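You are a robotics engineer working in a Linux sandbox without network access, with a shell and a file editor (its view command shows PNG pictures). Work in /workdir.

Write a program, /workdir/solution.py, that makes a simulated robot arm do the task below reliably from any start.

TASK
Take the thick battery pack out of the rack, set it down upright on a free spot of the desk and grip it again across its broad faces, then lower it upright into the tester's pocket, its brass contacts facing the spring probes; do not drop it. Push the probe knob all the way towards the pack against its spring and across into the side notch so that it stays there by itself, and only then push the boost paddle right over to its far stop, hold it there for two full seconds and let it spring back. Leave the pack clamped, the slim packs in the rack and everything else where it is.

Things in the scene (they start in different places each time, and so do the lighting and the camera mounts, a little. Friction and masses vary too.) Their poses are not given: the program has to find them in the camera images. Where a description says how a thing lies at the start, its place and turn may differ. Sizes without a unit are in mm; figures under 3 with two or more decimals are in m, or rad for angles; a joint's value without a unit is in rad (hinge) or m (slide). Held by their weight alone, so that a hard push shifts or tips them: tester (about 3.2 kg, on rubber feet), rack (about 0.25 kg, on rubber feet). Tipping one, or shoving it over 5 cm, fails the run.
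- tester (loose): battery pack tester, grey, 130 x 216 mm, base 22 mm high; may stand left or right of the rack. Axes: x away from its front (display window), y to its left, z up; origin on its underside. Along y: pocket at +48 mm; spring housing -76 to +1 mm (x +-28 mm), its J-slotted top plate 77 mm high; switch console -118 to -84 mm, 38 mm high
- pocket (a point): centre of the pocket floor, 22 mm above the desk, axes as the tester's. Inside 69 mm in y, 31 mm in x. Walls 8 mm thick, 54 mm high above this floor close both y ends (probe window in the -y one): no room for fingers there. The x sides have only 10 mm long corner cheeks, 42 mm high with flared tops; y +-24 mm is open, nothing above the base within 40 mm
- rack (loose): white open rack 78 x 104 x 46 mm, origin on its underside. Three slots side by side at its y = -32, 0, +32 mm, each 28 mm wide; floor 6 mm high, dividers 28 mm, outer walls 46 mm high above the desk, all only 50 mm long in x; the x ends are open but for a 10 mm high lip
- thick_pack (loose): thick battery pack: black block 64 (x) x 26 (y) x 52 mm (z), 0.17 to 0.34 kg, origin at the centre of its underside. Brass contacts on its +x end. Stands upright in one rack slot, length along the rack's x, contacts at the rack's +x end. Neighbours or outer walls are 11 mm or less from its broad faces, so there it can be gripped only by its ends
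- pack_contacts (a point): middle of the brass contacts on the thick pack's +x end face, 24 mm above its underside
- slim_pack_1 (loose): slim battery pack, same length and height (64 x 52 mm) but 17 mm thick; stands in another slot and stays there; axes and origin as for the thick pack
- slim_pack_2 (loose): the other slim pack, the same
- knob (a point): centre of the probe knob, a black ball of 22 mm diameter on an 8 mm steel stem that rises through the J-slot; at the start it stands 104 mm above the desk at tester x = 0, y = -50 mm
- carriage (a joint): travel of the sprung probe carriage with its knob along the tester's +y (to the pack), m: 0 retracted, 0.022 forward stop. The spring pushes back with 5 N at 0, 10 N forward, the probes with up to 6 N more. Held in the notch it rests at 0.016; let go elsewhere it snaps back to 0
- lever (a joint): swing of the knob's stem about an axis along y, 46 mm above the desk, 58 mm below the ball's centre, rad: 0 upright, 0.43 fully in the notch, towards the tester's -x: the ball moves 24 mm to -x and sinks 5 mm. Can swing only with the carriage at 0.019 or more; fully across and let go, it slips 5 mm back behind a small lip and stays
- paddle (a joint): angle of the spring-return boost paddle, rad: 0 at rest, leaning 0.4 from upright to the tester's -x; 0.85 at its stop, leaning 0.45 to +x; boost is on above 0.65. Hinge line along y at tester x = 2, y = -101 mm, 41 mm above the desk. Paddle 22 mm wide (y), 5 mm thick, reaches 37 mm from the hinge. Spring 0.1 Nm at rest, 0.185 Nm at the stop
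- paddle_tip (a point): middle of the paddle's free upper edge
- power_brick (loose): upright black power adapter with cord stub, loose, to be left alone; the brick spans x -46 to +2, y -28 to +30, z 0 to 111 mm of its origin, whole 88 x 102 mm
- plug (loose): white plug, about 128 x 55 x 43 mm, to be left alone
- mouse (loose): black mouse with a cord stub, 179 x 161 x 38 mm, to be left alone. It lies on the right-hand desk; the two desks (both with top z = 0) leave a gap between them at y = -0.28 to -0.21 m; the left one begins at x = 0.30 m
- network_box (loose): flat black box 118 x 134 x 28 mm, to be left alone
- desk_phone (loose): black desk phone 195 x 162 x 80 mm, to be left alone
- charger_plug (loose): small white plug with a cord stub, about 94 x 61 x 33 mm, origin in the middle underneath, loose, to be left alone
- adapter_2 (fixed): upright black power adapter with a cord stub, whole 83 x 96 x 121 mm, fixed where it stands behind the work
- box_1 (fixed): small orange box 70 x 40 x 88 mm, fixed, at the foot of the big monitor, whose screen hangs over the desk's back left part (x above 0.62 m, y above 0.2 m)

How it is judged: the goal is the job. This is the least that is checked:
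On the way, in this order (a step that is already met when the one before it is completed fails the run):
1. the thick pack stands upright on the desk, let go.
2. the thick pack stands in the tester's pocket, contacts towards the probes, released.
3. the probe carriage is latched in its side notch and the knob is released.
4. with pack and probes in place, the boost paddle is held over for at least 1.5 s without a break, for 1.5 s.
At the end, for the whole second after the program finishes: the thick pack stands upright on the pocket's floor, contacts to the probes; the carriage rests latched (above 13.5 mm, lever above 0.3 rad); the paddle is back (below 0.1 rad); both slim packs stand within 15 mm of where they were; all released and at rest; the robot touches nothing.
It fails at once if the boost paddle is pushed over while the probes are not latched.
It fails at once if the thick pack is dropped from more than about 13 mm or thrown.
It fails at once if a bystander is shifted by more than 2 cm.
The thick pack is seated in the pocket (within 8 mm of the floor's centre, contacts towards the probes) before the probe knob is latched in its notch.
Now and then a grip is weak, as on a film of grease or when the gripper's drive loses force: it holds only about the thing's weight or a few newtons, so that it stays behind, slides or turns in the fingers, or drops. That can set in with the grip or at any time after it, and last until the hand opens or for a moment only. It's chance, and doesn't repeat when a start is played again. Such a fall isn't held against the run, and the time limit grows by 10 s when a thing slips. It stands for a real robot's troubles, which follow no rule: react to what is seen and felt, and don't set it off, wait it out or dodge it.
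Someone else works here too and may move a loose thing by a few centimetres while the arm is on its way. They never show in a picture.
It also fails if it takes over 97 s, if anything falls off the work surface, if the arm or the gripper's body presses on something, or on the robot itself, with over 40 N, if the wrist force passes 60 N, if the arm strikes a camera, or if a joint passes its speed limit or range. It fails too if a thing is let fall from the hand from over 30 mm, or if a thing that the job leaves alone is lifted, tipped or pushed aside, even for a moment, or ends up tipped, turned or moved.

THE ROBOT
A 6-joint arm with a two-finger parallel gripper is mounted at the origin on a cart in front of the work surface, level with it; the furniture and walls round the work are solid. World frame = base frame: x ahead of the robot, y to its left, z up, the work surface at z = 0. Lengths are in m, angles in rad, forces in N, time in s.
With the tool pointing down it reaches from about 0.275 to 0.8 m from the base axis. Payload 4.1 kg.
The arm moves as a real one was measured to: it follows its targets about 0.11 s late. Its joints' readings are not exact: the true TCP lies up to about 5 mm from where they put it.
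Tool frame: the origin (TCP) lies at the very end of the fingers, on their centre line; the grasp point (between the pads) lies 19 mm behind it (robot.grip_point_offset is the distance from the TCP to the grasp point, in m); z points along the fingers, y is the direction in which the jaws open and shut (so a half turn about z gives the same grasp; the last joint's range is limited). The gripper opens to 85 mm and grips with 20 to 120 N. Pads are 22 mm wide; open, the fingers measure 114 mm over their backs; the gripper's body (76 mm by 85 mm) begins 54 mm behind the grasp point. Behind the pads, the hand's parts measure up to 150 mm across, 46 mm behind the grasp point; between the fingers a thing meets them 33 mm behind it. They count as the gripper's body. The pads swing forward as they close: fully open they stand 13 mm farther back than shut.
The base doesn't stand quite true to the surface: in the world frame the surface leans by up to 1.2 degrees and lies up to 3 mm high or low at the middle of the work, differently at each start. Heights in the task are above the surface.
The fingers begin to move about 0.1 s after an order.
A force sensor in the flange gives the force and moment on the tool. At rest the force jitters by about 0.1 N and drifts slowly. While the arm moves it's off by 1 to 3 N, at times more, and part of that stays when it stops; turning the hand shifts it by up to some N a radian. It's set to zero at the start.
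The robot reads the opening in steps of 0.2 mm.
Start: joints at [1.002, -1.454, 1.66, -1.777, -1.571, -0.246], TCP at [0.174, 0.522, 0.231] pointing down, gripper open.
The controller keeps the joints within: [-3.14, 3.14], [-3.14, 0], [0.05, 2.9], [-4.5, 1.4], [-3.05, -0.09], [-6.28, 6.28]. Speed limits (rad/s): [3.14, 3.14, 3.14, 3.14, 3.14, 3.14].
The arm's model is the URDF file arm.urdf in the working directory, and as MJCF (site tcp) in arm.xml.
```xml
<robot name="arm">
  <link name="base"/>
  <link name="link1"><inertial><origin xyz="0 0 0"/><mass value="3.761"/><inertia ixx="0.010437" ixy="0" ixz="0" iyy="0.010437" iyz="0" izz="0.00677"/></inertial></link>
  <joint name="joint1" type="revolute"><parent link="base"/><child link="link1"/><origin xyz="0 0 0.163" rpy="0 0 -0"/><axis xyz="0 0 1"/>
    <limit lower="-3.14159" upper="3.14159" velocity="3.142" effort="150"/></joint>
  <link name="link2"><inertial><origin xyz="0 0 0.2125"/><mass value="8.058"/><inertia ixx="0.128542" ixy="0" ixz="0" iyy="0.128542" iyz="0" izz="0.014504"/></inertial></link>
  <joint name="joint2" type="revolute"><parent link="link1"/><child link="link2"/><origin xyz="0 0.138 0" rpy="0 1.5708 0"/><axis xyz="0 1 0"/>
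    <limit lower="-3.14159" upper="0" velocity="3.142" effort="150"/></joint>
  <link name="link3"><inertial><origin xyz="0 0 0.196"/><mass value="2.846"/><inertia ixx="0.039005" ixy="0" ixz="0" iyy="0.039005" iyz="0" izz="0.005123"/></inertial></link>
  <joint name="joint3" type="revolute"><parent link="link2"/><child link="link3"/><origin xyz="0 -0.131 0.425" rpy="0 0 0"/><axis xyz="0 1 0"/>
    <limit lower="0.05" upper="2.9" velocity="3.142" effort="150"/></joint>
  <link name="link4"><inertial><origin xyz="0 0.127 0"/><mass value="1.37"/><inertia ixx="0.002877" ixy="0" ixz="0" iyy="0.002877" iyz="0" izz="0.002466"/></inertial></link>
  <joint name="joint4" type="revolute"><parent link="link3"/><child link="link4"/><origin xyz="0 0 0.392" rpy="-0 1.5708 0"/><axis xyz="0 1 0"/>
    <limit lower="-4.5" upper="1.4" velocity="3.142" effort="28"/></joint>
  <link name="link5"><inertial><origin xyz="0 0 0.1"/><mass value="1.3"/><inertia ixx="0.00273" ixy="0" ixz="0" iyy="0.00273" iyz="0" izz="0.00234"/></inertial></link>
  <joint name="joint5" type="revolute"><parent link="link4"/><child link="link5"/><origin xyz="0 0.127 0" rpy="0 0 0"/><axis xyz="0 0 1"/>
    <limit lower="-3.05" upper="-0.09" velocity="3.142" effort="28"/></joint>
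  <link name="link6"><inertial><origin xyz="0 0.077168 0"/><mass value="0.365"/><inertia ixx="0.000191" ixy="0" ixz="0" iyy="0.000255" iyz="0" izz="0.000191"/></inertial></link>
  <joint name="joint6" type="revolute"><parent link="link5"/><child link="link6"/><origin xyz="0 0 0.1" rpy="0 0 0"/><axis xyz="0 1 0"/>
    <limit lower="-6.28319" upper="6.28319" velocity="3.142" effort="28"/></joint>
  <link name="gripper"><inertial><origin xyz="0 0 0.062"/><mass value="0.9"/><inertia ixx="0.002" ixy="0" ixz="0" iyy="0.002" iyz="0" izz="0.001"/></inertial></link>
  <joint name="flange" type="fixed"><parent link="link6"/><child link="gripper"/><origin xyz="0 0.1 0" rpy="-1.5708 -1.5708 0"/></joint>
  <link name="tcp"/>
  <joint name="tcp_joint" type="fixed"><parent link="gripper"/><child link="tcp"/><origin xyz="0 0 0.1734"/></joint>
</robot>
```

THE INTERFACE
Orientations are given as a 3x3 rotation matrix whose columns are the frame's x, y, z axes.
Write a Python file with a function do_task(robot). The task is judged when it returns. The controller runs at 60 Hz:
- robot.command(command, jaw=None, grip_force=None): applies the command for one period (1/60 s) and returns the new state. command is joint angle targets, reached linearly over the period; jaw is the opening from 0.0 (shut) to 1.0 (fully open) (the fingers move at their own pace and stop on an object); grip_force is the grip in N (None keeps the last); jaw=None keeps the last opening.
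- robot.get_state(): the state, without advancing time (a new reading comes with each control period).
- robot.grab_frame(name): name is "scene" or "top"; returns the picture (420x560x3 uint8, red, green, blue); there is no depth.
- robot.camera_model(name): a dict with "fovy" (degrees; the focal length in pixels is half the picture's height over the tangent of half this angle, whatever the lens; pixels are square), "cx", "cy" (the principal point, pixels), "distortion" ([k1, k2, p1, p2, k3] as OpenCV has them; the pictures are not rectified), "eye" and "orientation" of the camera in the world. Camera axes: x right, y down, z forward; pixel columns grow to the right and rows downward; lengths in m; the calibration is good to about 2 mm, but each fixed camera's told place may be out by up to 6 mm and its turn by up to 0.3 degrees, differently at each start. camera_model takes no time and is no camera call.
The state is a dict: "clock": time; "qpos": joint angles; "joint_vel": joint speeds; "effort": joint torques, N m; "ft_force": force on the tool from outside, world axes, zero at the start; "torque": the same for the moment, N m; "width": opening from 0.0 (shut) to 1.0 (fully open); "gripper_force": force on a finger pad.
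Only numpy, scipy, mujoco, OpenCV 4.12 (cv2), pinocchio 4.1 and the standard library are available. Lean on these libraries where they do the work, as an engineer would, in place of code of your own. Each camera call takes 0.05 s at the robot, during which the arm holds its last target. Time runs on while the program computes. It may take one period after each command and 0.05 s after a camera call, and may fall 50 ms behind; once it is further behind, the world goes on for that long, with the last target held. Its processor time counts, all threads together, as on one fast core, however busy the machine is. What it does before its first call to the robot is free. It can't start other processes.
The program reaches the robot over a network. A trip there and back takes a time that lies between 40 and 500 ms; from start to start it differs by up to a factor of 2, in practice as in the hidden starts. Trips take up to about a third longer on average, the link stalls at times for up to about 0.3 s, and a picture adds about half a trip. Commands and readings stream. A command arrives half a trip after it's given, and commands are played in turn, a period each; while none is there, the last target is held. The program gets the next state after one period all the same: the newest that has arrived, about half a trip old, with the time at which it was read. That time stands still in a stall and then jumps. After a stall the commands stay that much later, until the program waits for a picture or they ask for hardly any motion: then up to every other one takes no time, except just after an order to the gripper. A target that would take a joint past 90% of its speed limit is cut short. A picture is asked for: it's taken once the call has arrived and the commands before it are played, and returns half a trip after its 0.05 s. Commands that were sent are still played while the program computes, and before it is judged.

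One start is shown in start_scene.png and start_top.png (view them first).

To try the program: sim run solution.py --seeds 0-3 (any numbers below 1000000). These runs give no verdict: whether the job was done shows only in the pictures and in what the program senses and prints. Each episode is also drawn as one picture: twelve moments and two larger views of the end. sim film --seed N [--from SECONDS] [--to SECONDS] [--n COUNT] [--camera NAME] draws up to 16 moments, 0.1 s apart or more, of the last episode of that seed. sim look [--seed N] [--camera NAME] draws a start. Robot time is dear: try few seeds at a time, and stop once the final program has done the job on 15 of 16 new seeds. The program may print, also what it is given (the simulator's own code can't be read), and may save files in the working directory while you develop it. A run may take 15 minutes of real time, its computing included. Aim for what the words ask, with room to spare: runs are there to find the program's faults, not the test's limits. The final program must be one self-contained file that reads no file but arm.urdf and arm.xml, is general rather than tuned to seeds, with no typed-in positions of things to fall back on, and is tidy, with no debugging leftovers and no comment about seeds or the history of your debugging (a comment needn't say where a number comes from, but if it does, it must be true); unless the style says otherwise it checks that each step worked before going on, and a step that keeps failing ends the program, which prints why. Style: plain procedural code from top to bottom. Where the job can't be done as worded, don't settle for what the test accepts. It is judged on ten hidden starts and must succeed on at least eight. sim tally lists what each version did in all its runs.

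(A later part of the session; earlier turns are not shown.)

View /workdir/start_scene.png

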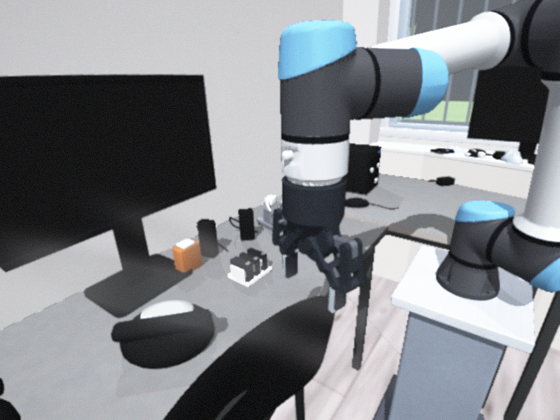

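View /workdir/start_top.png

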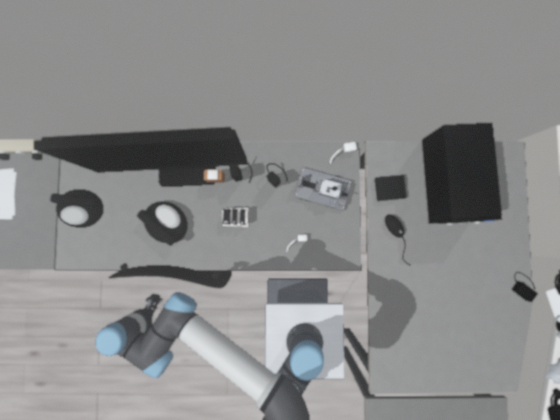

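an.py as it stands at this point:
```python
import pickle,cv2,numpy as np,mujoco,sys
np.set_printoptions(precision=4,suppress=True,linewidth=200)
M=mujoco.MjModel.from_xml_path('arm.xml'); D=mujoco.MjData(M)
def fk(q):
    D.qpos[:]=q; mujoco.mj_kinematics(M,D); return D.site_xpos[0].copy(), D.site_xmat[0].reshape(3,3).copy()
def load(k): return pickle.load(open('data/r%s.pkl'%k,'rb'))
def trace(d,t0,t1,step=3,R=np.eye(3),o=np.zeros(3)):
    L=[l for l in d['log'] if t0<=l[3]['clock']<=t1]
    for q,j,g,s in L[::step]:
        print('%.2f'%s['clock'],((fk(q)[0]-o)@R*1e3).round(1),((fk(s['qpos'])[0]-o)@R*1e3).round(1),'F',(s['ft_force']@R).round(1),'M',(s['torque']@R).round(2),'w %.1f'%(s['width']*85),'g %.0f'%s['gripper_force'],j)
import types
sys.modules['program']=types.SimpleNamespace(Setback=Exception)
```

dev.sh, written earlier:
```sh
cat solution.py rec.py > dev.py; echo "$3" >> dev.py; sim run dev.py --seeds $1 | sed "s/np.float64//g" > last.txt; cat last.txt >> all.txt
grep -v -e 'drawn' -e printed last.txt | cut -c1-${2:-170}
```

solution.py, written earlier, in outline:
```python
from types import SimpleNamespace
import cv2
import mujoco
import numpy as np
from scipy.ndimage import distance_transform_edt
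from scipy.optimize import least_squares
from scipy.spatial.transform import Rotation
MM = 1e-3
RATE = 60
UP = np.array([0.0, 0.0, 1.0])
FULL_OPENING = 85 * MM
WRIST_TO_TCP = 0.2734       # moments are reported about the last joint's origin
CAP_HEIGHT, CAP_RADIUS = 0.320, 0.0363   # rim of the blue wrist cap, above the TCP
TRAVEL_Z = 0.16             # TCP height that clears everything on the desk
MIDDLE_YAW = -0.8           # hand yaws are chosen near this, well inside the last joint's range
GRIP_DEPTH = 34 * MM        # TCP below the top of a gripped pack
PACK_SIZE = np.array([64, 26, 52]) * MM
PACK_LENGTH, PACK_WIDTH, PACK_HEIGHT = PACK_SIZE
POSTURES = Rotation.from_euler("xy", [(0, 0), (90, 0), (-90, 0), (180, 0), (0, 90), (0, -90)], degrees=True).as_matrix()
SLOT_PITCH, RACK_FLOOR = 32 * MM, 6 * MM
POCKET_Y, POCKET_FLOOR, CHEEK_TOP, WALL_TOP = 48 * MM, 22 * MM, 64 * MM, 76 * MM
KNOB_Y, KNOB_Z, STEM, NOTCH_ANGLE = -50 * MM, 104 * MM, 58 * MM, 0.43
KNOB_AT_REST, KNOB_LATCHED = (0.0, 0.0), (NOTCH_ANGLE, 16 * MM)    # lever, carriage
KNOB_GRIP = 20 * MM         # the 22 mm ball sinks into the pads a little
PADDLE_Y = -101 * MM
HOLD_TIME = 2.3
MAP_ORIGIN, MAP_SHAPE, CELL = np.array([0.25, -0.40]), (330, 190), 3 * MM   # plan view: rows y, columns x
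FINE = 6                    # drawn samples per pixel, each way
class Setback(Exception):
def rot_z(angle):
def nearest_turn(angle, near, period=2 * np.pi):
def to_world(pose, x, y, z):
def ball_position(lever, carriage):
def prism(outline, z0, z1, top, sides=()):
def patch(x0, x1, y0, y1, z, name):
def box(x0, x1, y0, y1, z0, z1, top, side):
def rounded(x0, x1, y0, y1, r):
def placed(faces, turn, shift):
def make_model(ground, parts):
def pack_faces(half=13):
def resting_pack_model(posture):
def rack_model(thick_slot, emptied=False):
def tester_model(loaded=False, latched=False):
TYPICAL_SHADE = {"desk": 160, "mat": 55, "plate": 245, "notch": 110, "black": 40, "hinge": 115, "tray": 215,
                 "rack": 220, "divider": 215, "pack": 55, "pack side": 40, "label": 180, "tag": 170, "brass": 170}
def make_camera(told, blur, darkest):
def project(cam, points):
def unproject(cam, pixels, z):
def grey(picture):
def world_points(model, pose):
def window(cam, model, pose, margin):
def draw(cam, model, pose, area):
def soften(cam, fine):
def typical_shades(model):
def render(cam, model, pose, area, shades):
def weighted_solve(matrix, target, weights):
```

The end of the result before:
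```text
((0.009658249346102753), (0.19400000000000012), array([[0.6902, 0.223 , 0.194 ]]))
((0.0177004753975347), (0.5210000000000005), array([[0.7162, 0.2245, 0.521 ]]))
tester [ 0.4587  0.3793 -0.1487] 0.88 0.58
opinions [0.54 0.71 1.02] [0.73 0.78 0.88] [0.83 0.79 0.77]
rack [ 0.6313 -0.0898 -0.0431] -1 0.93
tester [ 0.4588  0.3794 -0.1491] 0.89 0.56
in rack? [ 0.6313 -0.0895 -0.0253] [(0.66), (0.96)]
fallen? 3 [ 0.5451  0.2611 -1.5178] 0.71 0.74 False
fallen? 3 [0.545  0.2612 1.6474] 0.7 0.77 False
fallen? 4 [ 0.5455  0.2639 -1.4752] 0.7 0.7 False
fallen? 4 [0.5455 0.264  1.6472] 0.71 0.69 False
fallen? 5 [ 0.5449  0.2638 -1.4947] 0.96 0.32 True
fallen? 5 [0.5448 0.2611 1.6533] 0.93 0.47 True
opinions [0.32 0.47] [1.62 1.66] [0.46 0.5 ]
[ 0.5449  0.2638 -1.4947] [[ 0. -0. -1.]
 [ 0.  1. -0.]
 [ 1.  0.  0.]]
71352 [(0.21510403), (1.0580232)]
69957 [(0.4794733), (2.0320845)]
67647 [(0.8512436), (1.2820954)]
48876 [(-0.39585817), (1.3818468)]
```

```bash
cd /workdir; sh dev.sh 5 150 "DROP=(2,1.3,0.3,12)" | grep -v -e 'in rack' -e ' tester \[' ; sh dev.sh 6,7 150 "DROP=(1,2.2,0.3,12)" | grep -v -e 'in rack' -e ' tester \['
```

```text
seed 5: ran (72.58 s, 0.85 s of it while the program computed)
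  peaks (forces smoothed over 0.04 s; joint_speed as a share of its limit): {'wrist_N': 28.0, 'joint_speed': 0.68}
      1.9 opinions [0.54 0.73 1.03] [0.87 0.86 0.9 ] [0.75 0.74 0.72]
      1.9 rack [ 0.6313 -0.0897 -0.0415] -1 0.93
      1.9 spot 0.571 0.074 0.113
      4.5 cap [ 0.0016 -0.004 ]
      4.7 unmoved? rack 0.53 [0 0]
      7.3 touch 0.0564 [-3.8027  0.8787 12.2587  0.3664  0.9809  0.0194]
     15.8 touch 0.0231 [-3.3156 -0.3302 17.8373  0.3684  1.0874  0.0872]
     18.3 pack [ 0.5702  0.0727 -1.7747] 0.94 0.33 {'desk': 185, 'brass': 191, 'label': 167, 'pack': 99, 'pack side': 77, 'tag': 190}
     18.3 pack error [-0.0015  0.0006] -0.003870037858347164
     20.9 unmoved? pack 0.94 [0 0]
     22.5 touch 0.0531 [-4.656  -0.0163 16.6898 -0.0042  1.2264  0.0023]
     26.6 FORCED DROP
     28.0 Setback in load_tester: it slipped out of the fingers.
     29.8 fallen? 0 [ 0.5508  0.1543 -1.8916] 0.97 0.23 True
     29.8 fallen? 0 [0.5453 0.1397 1.2311] 0.93 0.44 True
     29.8 fallen? 3 [ 0.5496  0.1522 -1.891 ] 0.84 0.41 True
     29.8 fallen? 3 [0.5495 0.1521 1.2458] 0.84 0.42 True
     29.8 fallen? 4 [ 0.548   0.1481 -1.897 ] 0.92 0.29 True
     29.8 fallen? 4 [0.5484 0.1491 1.227 ] 0.91 0.33 True
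     29.8 fallen? 5 [ 0.5484  0.1491 -1.9137] 0.91 0.34 True
     29.8 fallen? 5 [0.5481 0.1481 1.2434] 0.93 0.29 True
     29.9 opinions [0.23 0.44 0.41 0.42 0.29 0.33 0.34 0.29] [0.54 0.59 0.75 0.83 1.34 1.34 1.16 1.22] [0.76 0.72 0.7  0.67 0.46 0.49 0.53 0.52]
     31.7 unmoved? pack 0.91 [0 0]
     33.3 touch 0.0545 [-3.9195 -1.1617 14.7869 -0.2113  1.0468  0.0106]
     39.0 unmoved? tester 0.67 [0 0]
     44.6 touch 0.0479 [-2.8905 -2.2329 15.2117 -0.5249  0.9345  0.0298]
     47.2 touch 0.0818 [-2.9036 -2.5293 13.2698 -0.5675  0.8009  0.0057]
     47.4 knob [114, 205, 224]
     49.4 unmoved? tester 0.63 [0 0]
     54.1 stop after 0.022333333333333316 17.721281883784933
     56.7 swing 0.027679345004287557
     57.8 eased 0.006711645751232861
     59.9 knob [202, 173, 106]
     59.9 knob [202, 173, 106]
     60.9 unmoved? tester 0.87 [0 0]
     66.2 stop after 0.03793333333333335 8.968041592552812
     68.5 hold 8.611922870735699 10.076556247877098
     71.2 knob [202, 175, 109]
     71.2 Done.
    data/r7699.pkl
1 run
seed 6: ran (97.52 s, 1.91 s of it while the program computed)
  peaks (forces smoothed over 0.04 s; joint_speed as a share of its limit): {'wrist_N': 31.7, 'joint_speed': 0.68}
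      1.9 opinions [1.09 0.8  0.34] [0.98 0.9  0.62] [0.86 0.88 0.94]
      1.9 rack [ 0.4695  0.3655 -0.304 ] 1 0.97
      2.0 spot 0.511 0.101 0.105
      3.7 cap [ 0.0041 -0.0031]
      3.9 unmoved? rack 0.85 [0 0]
      5.6 touch 0.0655 [-3.8111 -1.8862 14.665  -0.4924  1.0011 -0.0038]
     10.7 FORCED DROP
     11.4 Setback in load_tester: it slipped out of the fingers.
     13.9 fallen? 1 [ 0.4787  0.1528 -1.3448] 0.94 0.43 True
     13.9 fallen? 2 [0.4784 0.1547 1.7773] 0.78 0.74 False
     13.9 opinions [0.43] [0.5] [0.93]
     13.9 spot 0.562 0.098 0.074
     18.2 touch 0.0316 [-5.8398 -0.7042 25.8116 -0.1299  1.6439 -0.0006]
     26.3 touch 0.0083 [-3.6638 -0.2059 18.7124  0.2674  1.5333  0.0557]
     31.7 touch 0.0294 [-3.6018  0.2301 16.3929 -3.0353  0.6312 -0.6268]
     33.2 Setback in load_tester: the pack had fallen over.
     35.3 fallen? 0 [ 0.5806  0.1007 -2.9669] 0.92 0.4 True
     35.3 fallen? 0 [0.5656 0.098  0.1751] 0.98 0.18 True
     35.3 fallen? 3 [ 0.5659  0.0981 -2.9719] 0.81 0.41 True
     35.3 fallen? 3 [0.5656 0.098  0.168 ] 0.8 0.43 True
     35.3 fallen? 4 [ 0.5712  0.099  -2.9761] 0.91 0.31 True
     35.3 fallen? 4 [0.5713 0.099  0.1681] 0.87 0.34 True
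     35.3 fallen? 5 [ 0.5714  0.099  -2.9746] 0.88 0.34 True
     35.3 fallen? 5 [0.5713 0.099  0.1652] 0.91 0.32 True
     35.4 opinions [0.4  0.18 0.41 0.43 0.31 0.34 0.34 0.32] [0.76 0.69 0.89 0.72 1.52 1.57 1.51 1.24] [0.85 0.87 0.82 0.84 0.53 0.54 0.59 0.58]
     37.5 unmoved? pack 0.9 [0 0]
     39.3 touch 0.0566 [-4.1438  0.2979 16.3289 -0.0191  1.0643 -0.0183]
     42.9 Setback in load_tester: it slipped out of the fingers.
     45.0 fallen? 0 [ 0.5816  0.0972 -2.949 ] 0.91 0.46 True
     45.0 fallen? 0 [0.5666 0.0942 0.1807] 0.98 0.19 True
     45.0 fallen? 3 [ 0.5666  0.0942 -2.9658] 0.78 0.47 False
     45.0 fallen? 3 [0.5664 0.0942 0.1752] 0.78 0.46 False
     45.0 fallen? 4 [ 0.572   0.0952 -2.971 ] 0.89 0.36 True
     45.0 fallen? 4 [0.572  0.0953 0.17  ] 0.86 0.36 True
     45.0 fallen? 5 [ 0.5721  0.0953 -2.973 ] 0.87 0.36 True
     45.0 fallen? 5 [0.572  0.0953 0.17  ] 0.9 0.36 True
     45.1 opinions [0.46 0.19 0.36 0.36 0.36 0.36] [0.75 0.64 1.64 1.62 1.57 1.31] [0.83 0.87 0.51 0.52 0.56 0.55]
     46.9 unmoved? pack 0.91 [0 0]
     48.5 touch 0.0566 [-3.7759  0.0733 15.5304 -0.0206  1.0105 -0.0045]
     54.2 unmoved? tester 0.73 [0 0]
     57.6 touch 0.085 [-10.962    0.9668  10.5814   0.1504   2.9904  -0.1692]
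     57.6 aside [-0.002  0.     0.   ] [-11.0044   0.0514  10.5814] [-0.0989  2.9926 -0.1692]
     58.0 unmoved? tester 0.65 [0 0]
     59.2 touch 0.0827 [-12.1174   4.0646  28.6336   0.8768   3.1503  -0.1057]
     59.2 aside [-0.0019  0.0005  0.    ] [-12.4136   3.0423  28.6336] [ 0.6116  3.2123 -0.1057]
     59.6 unmoved? tester 0.62 [0 0]
     62.7 touch 0.0453 [-12.7703   5.5177  28.4314   1.1363   3.8186  -0.2729]
     65.3 touch 0.0789 [-6.0909  2.6563 20.4892  0.7073  1.7034 -0.0175]
     65.5 knob [108, 173, 193]
     67.8 unmoved? tester 0.57 [0 0]
     74.4 stop after 0.028999999999999998 14.344813164976197
     76.1 eased False
     78.3 Setback in latch_probes: the knob did not stay in its notch.
     79.2 knob [112, 171, 196]
     80.8 unmoved? tester 0.88 [0 0]
     87.4 stop after 0.029 14.405289264805615
     89.1 eased False
     91.3 Setback in latch_probes: the knob did not stay in its notch.
     92.2 knob [114, 174, 199]
     93.8 unmoved? tester 0.9 [0 0]
    data/r83467.pkl
seed 7: ran (97.44 s, 3.08 s of it while the program computed)
  peaks (forces smoothed over 0.04 s; joint_speed as a share of its limit): {'wrist_N': 51.56, 'joint_speed': 0.69}
      1.9 opinions [0.91 0.56 0.88] [0.95 0.48 0.93] [0.53 0.52 0.51]
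      1.9 rack [ 0.5676 -0.1602  0.0045] 0 0.93
      1.9 spot 0.412 -0.082 0.106
      4.4 cap [-0.0013 -0.0032]
      4.5 unmoved? rack 0.55 [0 0]
      7.0 touch 0.0581 [-3.8474  1.6933 13.3819  0.5504  1.0944  0.0079]
     12.0 FORCED DROP
     12.7 Setback in load_tester: it slipped out of the fingers.
     14.8 fallen? 0 [ 0.2943  0.0425 -1.6047] 0.83 0.92 True
     14.8 fallen? 0 [0.2965 0.0154 1.9167] 0.91 0.64 True
     14.8 fallen? 1 [ 0.3934 -0.1391 -1.0765] 0.85 0.71 True
     14.8 fallen? 1 [ 0.3979 -0.1304  2.0441] 0.86 0.74 True
     14.8 fallen? 2 [ 0.4003 -0.1355 -1.1101] 0.89 0.65 True
     14.8 fallen? 2 [ 0.3902 -0.1344  2.0393] 0.83 0.79 True
     14.8 fallen? 3 [ 0.2946  0.0168 -1.2788] 0.9 0.7 True
     14.8 fallen? 3 [0.2943 0.0162 1.8874] 0.91 0.65 True
     14.8 fallen? 4 [ 0.298   0.0374 -2.1607] 0.82 0.96 True
     14.8 fallen? 4 [0.3002 0.0359 1.1144] 0.83 0.91 True
     15.0 opinions [0.92 0.64 0.71 0.74 0.65 0.79 0.7  0.65 0.96 0.91] [0.99 0.68 0.65 0.67 0.64 0.7  0.69 0.69 1.34 1.38] [0.25 0.2  0.85 0.73 0.83 0
     15.0 spot 0.451 -0.067 0.081
     19.6 touch 0.0236 [-4.5567  2.8387 21.333   0.8847  1.2777 -0.0073]
     26.7 touch 0.0032 [-3.9337  1.1389 19.0296  0.2125  0.6006 -0.0098]
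     31.4 touch 0.0319 [-10.1388  -0.5746  48.1067   8.8262  -0.1667   1.9604]
     32.9 Setback in load_tester: the pack had fallen over.
     34.9 fallen? 0 [ 0.4522 -0.0696 -0.1572] 0.99 0.13 False
     34.9 fallen? 0 [ 0.4522 -0.0695 -0.1567] 0.99 0.13 False
     34.9 fallen? 2 [ 0.4526 -0.0687 -0.4125] 0.72 0.94 False
     34.9 fallen? 3 [ 0.4522 -0.0696 -0.1534] 0.99 0.13 True
     34.9 fallen? 3 [ 0.4523 -0.0695  2.9987] 0.99 0.15 True
     34.9 fallen? 4 [ 0.4553 -0.0684 -3.2744] 0.93 0.44 True
     34.9 fallen? 4 [ 0.4557 -0.0686 -0.1546] 0.95 0.37 True
     34.9 fallen? 5 [ 0.4559 -0.0684 -3.2953] 0.95 0.37 True
     34.9 fallen? 5 [ 0.4544 -0.0682  2.9837] 0.93 0.42 True
     35.0 opinions [0.13 0.15 0.44 0.37 0.37 0.42] [0.51 0.68 1.16 1.17 1.13 1.1 ] [0.83 0.8  0.56 0.6  0.65 0.65]
     35.0 spot 0.391 -0.127 0.082
     38.9 touch 0.0513 [-4.2287  1.613  18.8895  0.5151  1.2885  0.0011]
     42.6 Setback in load_tester: it slipped out of the fingers.
     44.6 fallen? 0 [ 0.4538 -0.0696 -0.1499] 0.99 0.16 False
     44.6 fallen? 0 [ 0.4537 -0.0696 -0.1507] 0.99 0.16 False
     44.6 fallen? 1 [ 0.4553 -0.067   3.0738] 0.76 0.92 False
     44.6 fallen? 2 [ 0.4542 -0.0683 -0.384 ] 0.74 0.91 False
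     44.6 fallen? 3 [ 0.4538 -0.0697 -0.1488] 0.99 0.16 True
     44.6 fallen? 3 [ 0.4538 -0.0697 -0.1489] 0.99 0.16 True
     44.6 fallen? 4 [ 0.4567 -0.0686 -0.147 ] 0.94 0.4 True
     44.6 fallen? 4 [ 0.4576 -0.0689 -0.1481] 0.94 0.38 True
     44.6 fallen? 5 [ 0.4567 -0.0684 -3.2879] 0.94 0.4 True
     44.6 fallen? 5 [ 0.4539 -0.0681  2.9907] 0.92 0.44 True
     44.7 opinions [0.16 0.16 0.4  0.38 0.4  0.44] [0.55 0.54 1.19 1.19 1.11 1.18] [0.83 0.83 0.6  0.59 0.65 0.62]
     44.7 spot 0.391 -0.121 0.086
     48.6 touch 0.0513 [-4.8286  1.8486 19.0349  0.5397  1.3384  0.0068]
     55.6 touch 0.0159 [-5.968   3.3962 29.2205  1.1861  2.3715 -0.0108]
     60.8 touch 0.009 [-6.5396  0.9613 30.4909  5.4428 -0.8044  1.2233]
     62.3 Setback in load_tester: the pack had fallen over.
     64.0 fallen? 1 [ 0.3029 -0.0447 -0.9464] 0.84 0.89 True
     64.0 fallen? 1 [ 0.3932 -0.122   2.8612] 0.72 0.76 False
     64.0 fallen? 2 [ 0.3935 -0.1219 -0.3255] 0.93 0.47 True
     64.0 fallen? 2 [ 0.3936 -0.1217 -0.321 ] 0.93 0.51 True
     64.0 opinions [0.89 0.47 0.51] [0.87 0.6  0.61] [0.36 0.85 0.85]
     64.1 spot 0.463 -0.04 0.078
     68.1 touch 0.0237 [-4.997   3.1568 22.2033  0.9067  1.3813 -0.0041]
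     75.0 touch 0.0033 [-4.7387  0.9648 21.5952  0.2522  0.9542 -0.0083]
     80.0 touch 0.0277 [-8.2272 -0.8167 35.0176  6.2723  0.368   1.5125]
     81.4 Setback in load_tester: the pack had fallen over.
     83.3 fallen? 0 [ 0.4636 -0.0432 -0.0845] 0.97 0.27 True
     83.3 fallen? 0 [ 0.4635 -0.0433 -0.0796] 0.97 0.27 True
     83.3 fallen? 3 [ 0.4642 -0.043  -0.1012] 0.86 0.38 True
     83.3 fallen? 3 [ 0.4642 -0.043   3.0423] 0.85 0.38 True
     83.3 fallen? 4 [ 0.469  -0.0423 -3.2327] 0.91 0.38 True
     83.3 fallen? 4 [ 0.4689 -0.0423  3.0486] 0.91 0.38 True
     83.3 fallen? 5 [ 0.469  -0.0423 -0.0925] 0.91 0.38 True
     83.3 fallen? 5 [ 0.4689 -0.0422  3.0449] 0.91 0.39 True
     83.3 opinions [0.27 0.27 0.38 0.38 0.38 0.38 0.38 0.39] [0.59 0.6  0.64 0.73 1.36 1.35 1.21 1.34] [0.83 0.83 0.82 0.78 0.57 0.57 0.62 0.62]
     85.5 unmoved? pack 0.92 [0 0]
     87.0 touch 0.0519 [-5.0521  1.1558 18.1535  0.3916  1.3068 -0.0003]
     93.2 unmoved? tester 0.65 [0 0]
    data/r18891.pkl
2 run
```

```bash
cd /workdir; grep -E 'tester \[|upsets|peaks' last.txt | cut -c1-200; cat > t10.py <<'E'
import solution as S
from an import *
d=load(83467); R=S.rot_z(-.083)
trace(d,40.8,43,6); print(); trace(d,68.8,76,12,R)
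d7=load(18891); print(); trace(d7,40.8,42.7,6)
T=[]
for dd,t,P in((d7,14.3,[.395,-.135,.02]),(d,13.5,[.479,.153,.02]),(d,78,[.485,-.09,.04]),(d,90.5,[.485,-.09,.04])):
  c=[]
  for n in('top','scene'):
    im=min([x for x in dd['shots'] if x[0]==n],key=lambda x:abs(x[2]['clock']-t))[1]; u,v=S.project(S.make_camera(dd['cams'][n],1,1),P)[0].astype(int); h=22 if P[2]<.03 else 36
    c.append(cv2.resize(im[v-h:v+h,u-h:u+h],(350,350),interpolation=cv2.INTER_CUBIC))
  T.append(np.vstack(c))
cv2.imwrite('t.png',np.hstack(T)[...,::-1])
E
python t10.py | cut -c1-130
```

View /workdir/t.png

```text
  peaks (forces smoothed over 0.04 s; joint_speed as a share of its limit): {'wrist_N': 31.7, 'joint_speed': 0.68}
      1.8 tester [ 0.4847 -0.0973 -0.0831] 0.86 0.67
     13.4 tester [ 0.4888 -0.1004 -0.0832] 0.87 0.67
     35.0 tester [ 0.4888 -0.1004 -0.0832] 0.87 0.67
     44.6 tester [ 0.4888 -0.1004 -0.0833] 0.87 0.67
     78.3 tester [ 0.49   -0.095  -0.0936] 0.88 0.63
     79.2 tester [ 0.49   -0.095  -0.0937] 0.88 0.63
     91.3 tester [ 0.4901 -0.0893 -0.0858] 0.88 0.62
     92.2 tester [ 0.4901 -0.0893 -0.0854] 0.88 0.62
  peaks (forces smoothed over 0.04 s; joint_speed as a share of its limit): {'wrist_N': 51.56, 'joint_speed': 0.69}
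      1.7 tester [ 0.4542  0.2104 -0.1976] 0.89 0.66
     14.5 tester [ 0.4529  0.2072 -0.198 ] 0.89 0.66
     34.3 tester [ 0.4529  0.2071 -0.1981] 0.89 0.66
     44.2 tester [ 0.4529  0.2071 -0.1987] 0.89 0.66
     63.6 tester [ 0.4529  0.2072 -0.198 ] 0.89 0.66
     82.9 tester [ 0.453   0.2072 -0.198 ] 0.89 0.67
40.81 [565.6  98.   49.9] [565.6  98.   52.7] F [ 2.8 -4.   0.2] M [-0.13 -0.09  0.15] w 62.0 g 0 0.7294117647058824
40.91 [565.6  98.   48.6] [565.6  98.   51.3] F [ 2.9 -4.   0.1] M [-0.11 -0.09  0.15] w 62.0 g 0 0.7294117647058824
41.01 [565.6  98.   48.6] [565.6  98.   49.7] F [ 3.1 -4.   0.4] M [-0.12 -0.08  0.16] w 62.0 g 0 0.7294117647058824
41.11 [565.6  98.   48.6] [565.6  98.   48.7] F [ 2.8 -4.1 -0.4] M [-0.13 -0.07  0.16] w 62.0 g 0 0.7294117647058824
41.21 [565.6  98.   45.9] [565.6  98.   48.6] F [ 2.8 -4.4  0.1] M [-0.12 -0.09  0.16] w 62.0 g 0 0.7294117647058824
41.31 [565.6  98.   29.7] [565.6  98.   48.4] F [ 2.6 -4.4  0.9] M [-0.13 -0.08  0.16] w 62.0 g 0 0.7294117647058824
41.41 [565.6  98.   22.6] [566.   98.   42.5] F [ 3.  -3.6  2.3] M [-0.14 -0.09  0.16] w 62.0 g 0 0.7294117647058824
41.51 [565.6  98.   22.6] [565.6  97.9  29.3] F [ 2.5 -4.3 -1.9] M [-0.13 -0.08  0.15] w 62.0 g 0 0.7294117647058824
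41.61 [565.6  98.   22.6] [565.4  98.   23.6] F [ 2.9 -3.6 -0.2] M [-0.13 -0.07  0.15] w 62.0 g 0 0.7294117647058824
41.71 [565.6  98.   22.6] [565.5  98.   22.7] F [ 2.8 -4.2  0. ] M [-0.13 -0.09  0.16] w 62.0 g 0 0.0
41.81 [565.6  98.   22.6] [565.6  98.   22.6] F [ 3.1 -4.   0.4] M [-0.13 -0.09  0.16] w 62.0 g 0 0.0
41.91 [565.6  98.   22.6] [565.6  98.   22.6] F [ 3.1 -4.   0.1] M [-0.13 -0.1   0.16] w 56.1 g 0 0.0
42.01 [565.6  98.   22.6] [565.6  98.   22.6] F [ 2.8 -4.1 -0. ] M [-0.13 -0.09  0.16] w 41.4 g 0 0.0
42.11 [565.6  98.   22.6] [565.6  98.   22.6] F [ 3.4 -3.5  0.7] M [-0.03 -0.11  0.16] w 26.5 g 0 0.0
42.21 [565.6  98.   22.6] [565.8  98.   22.8] F [ 3.  -3.4  2.4] M [-0.07 -0.09  0.15] w 25.1 g 60 0.0
42.31 [565.6  98.   24. ] [565.8  98.   22.8] F [ 2.9 -3.5  2.4] M [-0.02 -0.1   0.14] w 25.1 g 60 0.0
42.41 [565.6  98.   38.8] [565.6  98.   22.7] F [ 3.3 -3.9 -0.9] M [-0.08 -0.14  0.15] w 25.8 g 13 0.0
42.51 [565.6  98.   71.3] [565.2  98.   26.5] F [ 3.  -4.2 -3.4] M [-0.15 -0.11  0.16] w 25.8 g 10 0.0
42.61 [565.6  98.  111.3] [565.1  97.9  43.9] F [ 2.8 -4.8 -2.6] M [-0.16 -0.09  0.17] w 25.8 g 6 0.0
42.71 [565.6  98.  143.8] [565.7  97.9  76.5] F [ 4.6 -3.3 -1.1] M [-0.1  -0.1   0.16] w 16.6 g 0 0.0
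42.81 [565.6  98.  158.6] [566.3  97.9 114.4] F [ 3.8 -4.7 -0.7] M [-0.11 -0.1   0.15] w 1.0 g 0 0.0
42.91 [565.6  98.  160. ] [566.4  98.  143.8] F [ 2.1 -4.4  2.6] M [-0.13 -0.1   0.16] w 0.0 g 0 0.0

68.81 [ 495.4 -106.5  105.5] [ 495.5 -106.5  109.5] F [ 2.6 -4.8  0.7] M [-0.17 -0.08  0.19] w 48.0 g 0 0.5647058823529412
69.01 [ 495.4 -106.5   97.5] [ 495.5 -106.5  104.8] F [ 2.6 -5.2  0.3] M [-0.16 -0.1   0.2 ] w 48.0 g 0 0.5647058823529412
69.21 [ 495.4 -106.5   96.1] [ 495.4 -106.5   97.4] F [ 3.4 -4.6  0. ] M [-0.16 -0.09  0.2 ] w 48.0 g 0 0.5647058823529412
69.41 [ 495.4 -106.5   96.1] [ 495.4 -106.5   96.1] F [ 3.3 -5.3 -0. ] M [-0.16 -0.1   0.21] w 48.0 g 0 0.0
69.61 [ 495.4 -106.5   96.1] [ 495.4 -106.5   96.1] F [ 3.4 -5.3  0. ] M [-0.17 -0.1   0.21] w 39.7 g 0 0.0
69.81 [ 495.4 -106.5   96.1] [ 495.6 -106.3   96.3] F [ 3.5 -2.1  3.1] M [ 0.62 -0.08  0.2 ] w 19.7 g 29 0.0
70.01 [ 495.4 -106.5   95.6] [ 495.6 -106.3   96.3] F [ 3.5 -2.   3.4] M [ 0.6  -0.09  0.19] w 19.7 g 29 0.0
70.21 [ 495.4 -103.9   95.4] [ 495.9 -106.3   96.1] F [ 3.6 -2.1  9.6] M [ 0.76 -0.04  0.2 ] w 19.7 g 30 0.0
70.41 [495.4 -99.9  95.4] [ 495.9 -104.4   96.1] F [  3.6 -11.3   6.6] M [-1.75 -0.06  0.27] w 19.7 g 30 0.0
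70.61 [495.4 -95.9  95.4] [ 495.8 -100.6   96.1] F [  3.2 -12.1   6.8] M [-2.   -0.04  0.27] w 19.7 g 30 0.0
70.81 [495.4 -91.9  95.4] [495.9 -96.7  96.1] F [  3.  -13.4   6.4] M [-2.25 -0.04  0.26] w 19.7 g 30 0.0
71.01 [495.5 -90.   95.4] [495.9 -92.8  96.1] F [  3.6 -14.4   6.2] M [-2.59 -0.05  0.28] w 19.7 g 30 0.0
71.21 [495.5 -89.2  95.4] [495.9 -91.2  96.2] F [  3.5 -15.5   5.7] M [-2.97 -0.06  0.28] w 19.7 g 30 0.0
71.41 [495.5 -88.4  95.4] [495.8 -90.5  96.1] F [  3.2 -16.4   5.7] M [-3.1  -0.05  0.3 ] w 19.7 g 30 0.0
71.61 [495.5 -87.6  95.4] [495.8 -89.7  96.2] F [  3.5 -16.3   6.1] M [-3.24 -0.06  0.3 ] w 19.7 g 30 0.0
71.81 [495.5 -86.8  95.4] [495.8 -89.   96.2] F [  3.5 -16.8   5.6] M [-3.36 -0.06  0.31] w 19.7 g 30 0.0
72.01 [495.5 -86.   95.4] [495.9 -88.3  96.2] F [  3.2 -18.    5. ] M [-3.5  -0.06  0.31] w 19.7 g 30 0.0
72.21 [495.5 -85.2  95.4] [495.8 -87.5  96.2] F [  3.6 -18.3   5.7] M [-3.63 -0.06  0.31] w 19.7 g 30 0.0
72.41 [495.5 -84.4  95.4] [495.9 -86.8  96.2] F [  3.5 -18.4   5. ] M [-3.75 -0.06  0.31] w 19.7 g 30 0.0
72.61 [495.5 -83.6  95.4] [495.8 -86.   96.2] F [  3.6 -18.8   5.4] M [-3.89 -0.07  0.33] w 19.7 g 30 0.0
72.81 [495.5 -82.8  95.4] [495.8 -85.3  96.2] F [  3.9 -19.7   4.9] M [-4.01 -0.06  0.33] w 19.7 g 30 0.0
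73.01 [495.5 -82.   95.4] [495.8 -84.5  96.2] F [  3.5 -19.9   5.1] M [-4.15 -0.06  0.33] w 19.7 g 30 0.0
73.21 [495.5 -81.2  95.4] [495.8 -83.8  96.2] F [  3.8 -20.4   4.7] M [-4.27 -0.06  0.33] w 19.7 g 30 0.0
73.41 [495.5 -80.4  95.4] [495.8 -83.   96.2] F [  3.1 -20.9   4.9] M [-4.41 -0.05  0.33] w 19.7 g 30 0.0
73.61 [495.5 -79.6  95.4] [495.8 -82.3  96.2] F [  3.5 -21.2   4.8] M [-4.54 -0.06  0.33] w 19.7 g 30 0.0
73.81 [495.5 -78.9  95.4] [495.9 -81.3  96.2] F [  3.3 -18.8   5.2] M [-3.9  -0.05  0.3 ] w 19.7 g 30 0.0
74.01 [495.5 -78.1  95.4] [495.8 -80.5  96.2] F [  3.3 -19.9   5.2] M [-4.13 -0.06  0.31] w 19.7 g 30 0.0
74.21 [495.5 -77.5  95.4] [495.9 -79.7  96.2] F [  3.1 -19.4   5.2] M [-4.1  -0.05  0.31] w 19.7 g 30 0.0
74.41 [495.5 -77.7  95.4] [495.9 -79.3  96.2] F [  2.9 -19.6   5.1] M [-4.09 -0.05  0.3 ] w 19.7 g 30 0.0
74.61 [495.5 -79.7  95.4] [495.9 -79.6  96.2] F [  3.5 -18.6   5.7] M [-3.86 -0.04  0.3 ] w 19.7 g 30 0.0
74.81 [495.5 -81.7  95.4] [495.8 -81.3  96.2] F [  3.1 -17.6   5.5] M [-3.57 -0.04  0.3 ] w 19.7 g 30 0.0
75.01 [495.5 -83.7  95.4] [495.9 -83.2  96.1] F [  3.2 -16.4   6. ] M [-3.24 -0.05  0.29] w 19.7 g 30 0.0
75.21 [495.5 -85.6  95.4] [495.9 -85.1  96.1] F [  3.4 -15.8   5.7] M [-2.91 -0.04  0.28] w 19.7 g 30 0.0
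75.41 [495.5 -87.6  95.4] [495.9 -86.9  96.1] F [  3.3 -12.5   6.2] M [-2.26 -0.04  0.25] w 19.7 g 30 0.0
75.61 [495.5 -89.6  95.4] [495.9 -88.7  96.1] F [  2.8 -12.    6.6] M [-2.14 -0.03  0.24] w 19.7 g 30 0.0
75.81 [495.5 -91.6  95.4] [495.9 -90.7  96.1] F [  3.3 -11.9   6.2] M [-2.   -0.05  0.24] w 19.7 g 30 0.0

40.81 [452.2 -69.6  35.3] [452.2 -69.6  36.6] F [-0.2  0.7 -0. ] M [ 0.01 -0.    0.  ] w 85.0 g 0 1.0
40.91 [452.2 -69.6  35.3] [452.2 -69.6  35.6] F [-0.1 -0.4 -0.3] M [ 0.01  0.   -0.  ] w 85.0 g 0 1.0
41.01 [452.2 -69.6  34.8] [452.2 -69.6  35.3] F [-0.4  0.6  0.5] M [0.01 0.   0.01] w 85.0 g 0 1.0
41.11 [452.2 -69.6  22.6] [452.2 -69.6  35.2] F [-0.3  0.3  0.6] M [0. 0. 0.] w 85.0 g 0 1.0
41.21 [452.2 -69.6  17.3] [452.5 -69.7  29.9] F [0.1 0.4 2. ] M [ 0.   -0.01 -0.  ] w 85.0 g 0 1.0
41.31 [452.2 -69.6  17.3] [452.  -69.6  20.5] F [-0.3  0.3 -0.4] M [ 0.02  0.02 -0.  ] w 85.0 g 0 1.0
41.41 [452.2 -69.6  17.3] [452.1 -69.6  17.8] F [-0.5  0.5 -0.1] M [0.01 0.01 0.  ] w 85.0 g 0 1.0
41.51 [452.2 -69.6  17.3] [452.1 -69.6  17.4] F [-0.4  0.5  0.3] M [0.02 0.01 0.  ] w 85.0 g 0 0.0
41.61 [452.2 -69.6  17.3] [452.2 -69.6  17.3] F [-0.7  0.2  0.4] M [ 0.01  0.01 -0.  ] w 85.0 g 0 0.0
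41.71 [452.2 -69.6  17.3] [452.2 -69.6  17.3] F [-0.4  0.4  0.3] M [0.02 0.01 0.  ] w 74.0 g 0 0.0
41.81 [452.2 -69.6  17.3] [452.4 -69.8  17.6] F [-0.9  1.3  4.9] M [ 0.1  -0.01 -0.02] w 63.0 g 46 0.0
41.91 [452.2 -69.6  17.3] [452.4 -69.8  17.6] F [-0.8  0.5  4. ] M [-0.03 -0.03  0.  ] w 63.0 g 46 0.0
42.01 [452.2 -69.6  21.4] [452.4 -69.7  17.5] F [-0.4  0.4  3. ] M [-0.05 -0.15 -0.  ] w 63.0 g 46 0.0
42.11 [452.2 -69.6  42.1] [452.  -69.5  18.6] F [-0.4  0.4 -1.6] M [-0.01 -0.07  0.01] w 63.6 g 10 0.0
42.21 [452.2 -69.6  78.4] [451.8 -69.4  29.2] F [-0.2 -0.3 -3. ] M [-0.   -0.06 -0.  ] w 63.6 g 7 0.0
42.31 [452.2 -69.6 118.5] [452.  -69.6  55.7] F [-0.4  0.4 -3.2] M [ 0.01 -0.01 -0.  ] w 58.9 g 0 0.0
42.41 [452.2 -69.6 148. ] [452.7 -69.9  93.1] F [-0.5  0.9  0.4] M [-0. -0. -0.] w 43.8 g 0 0.0
42.51 [452.2 -69.6 159.4] [453.1 -70.  128.8] F [-0.4 -0.7  2.1] M [-0.    0.    0.01] w 28.2 g 0 0.0
42.61 [452.2 -69.6 160. ] [453.  -70.  151.4] F [0.7 0.8 1.6] M [ 0.01 -0.   -0.  ] w 12.3 g 0 0.0
```

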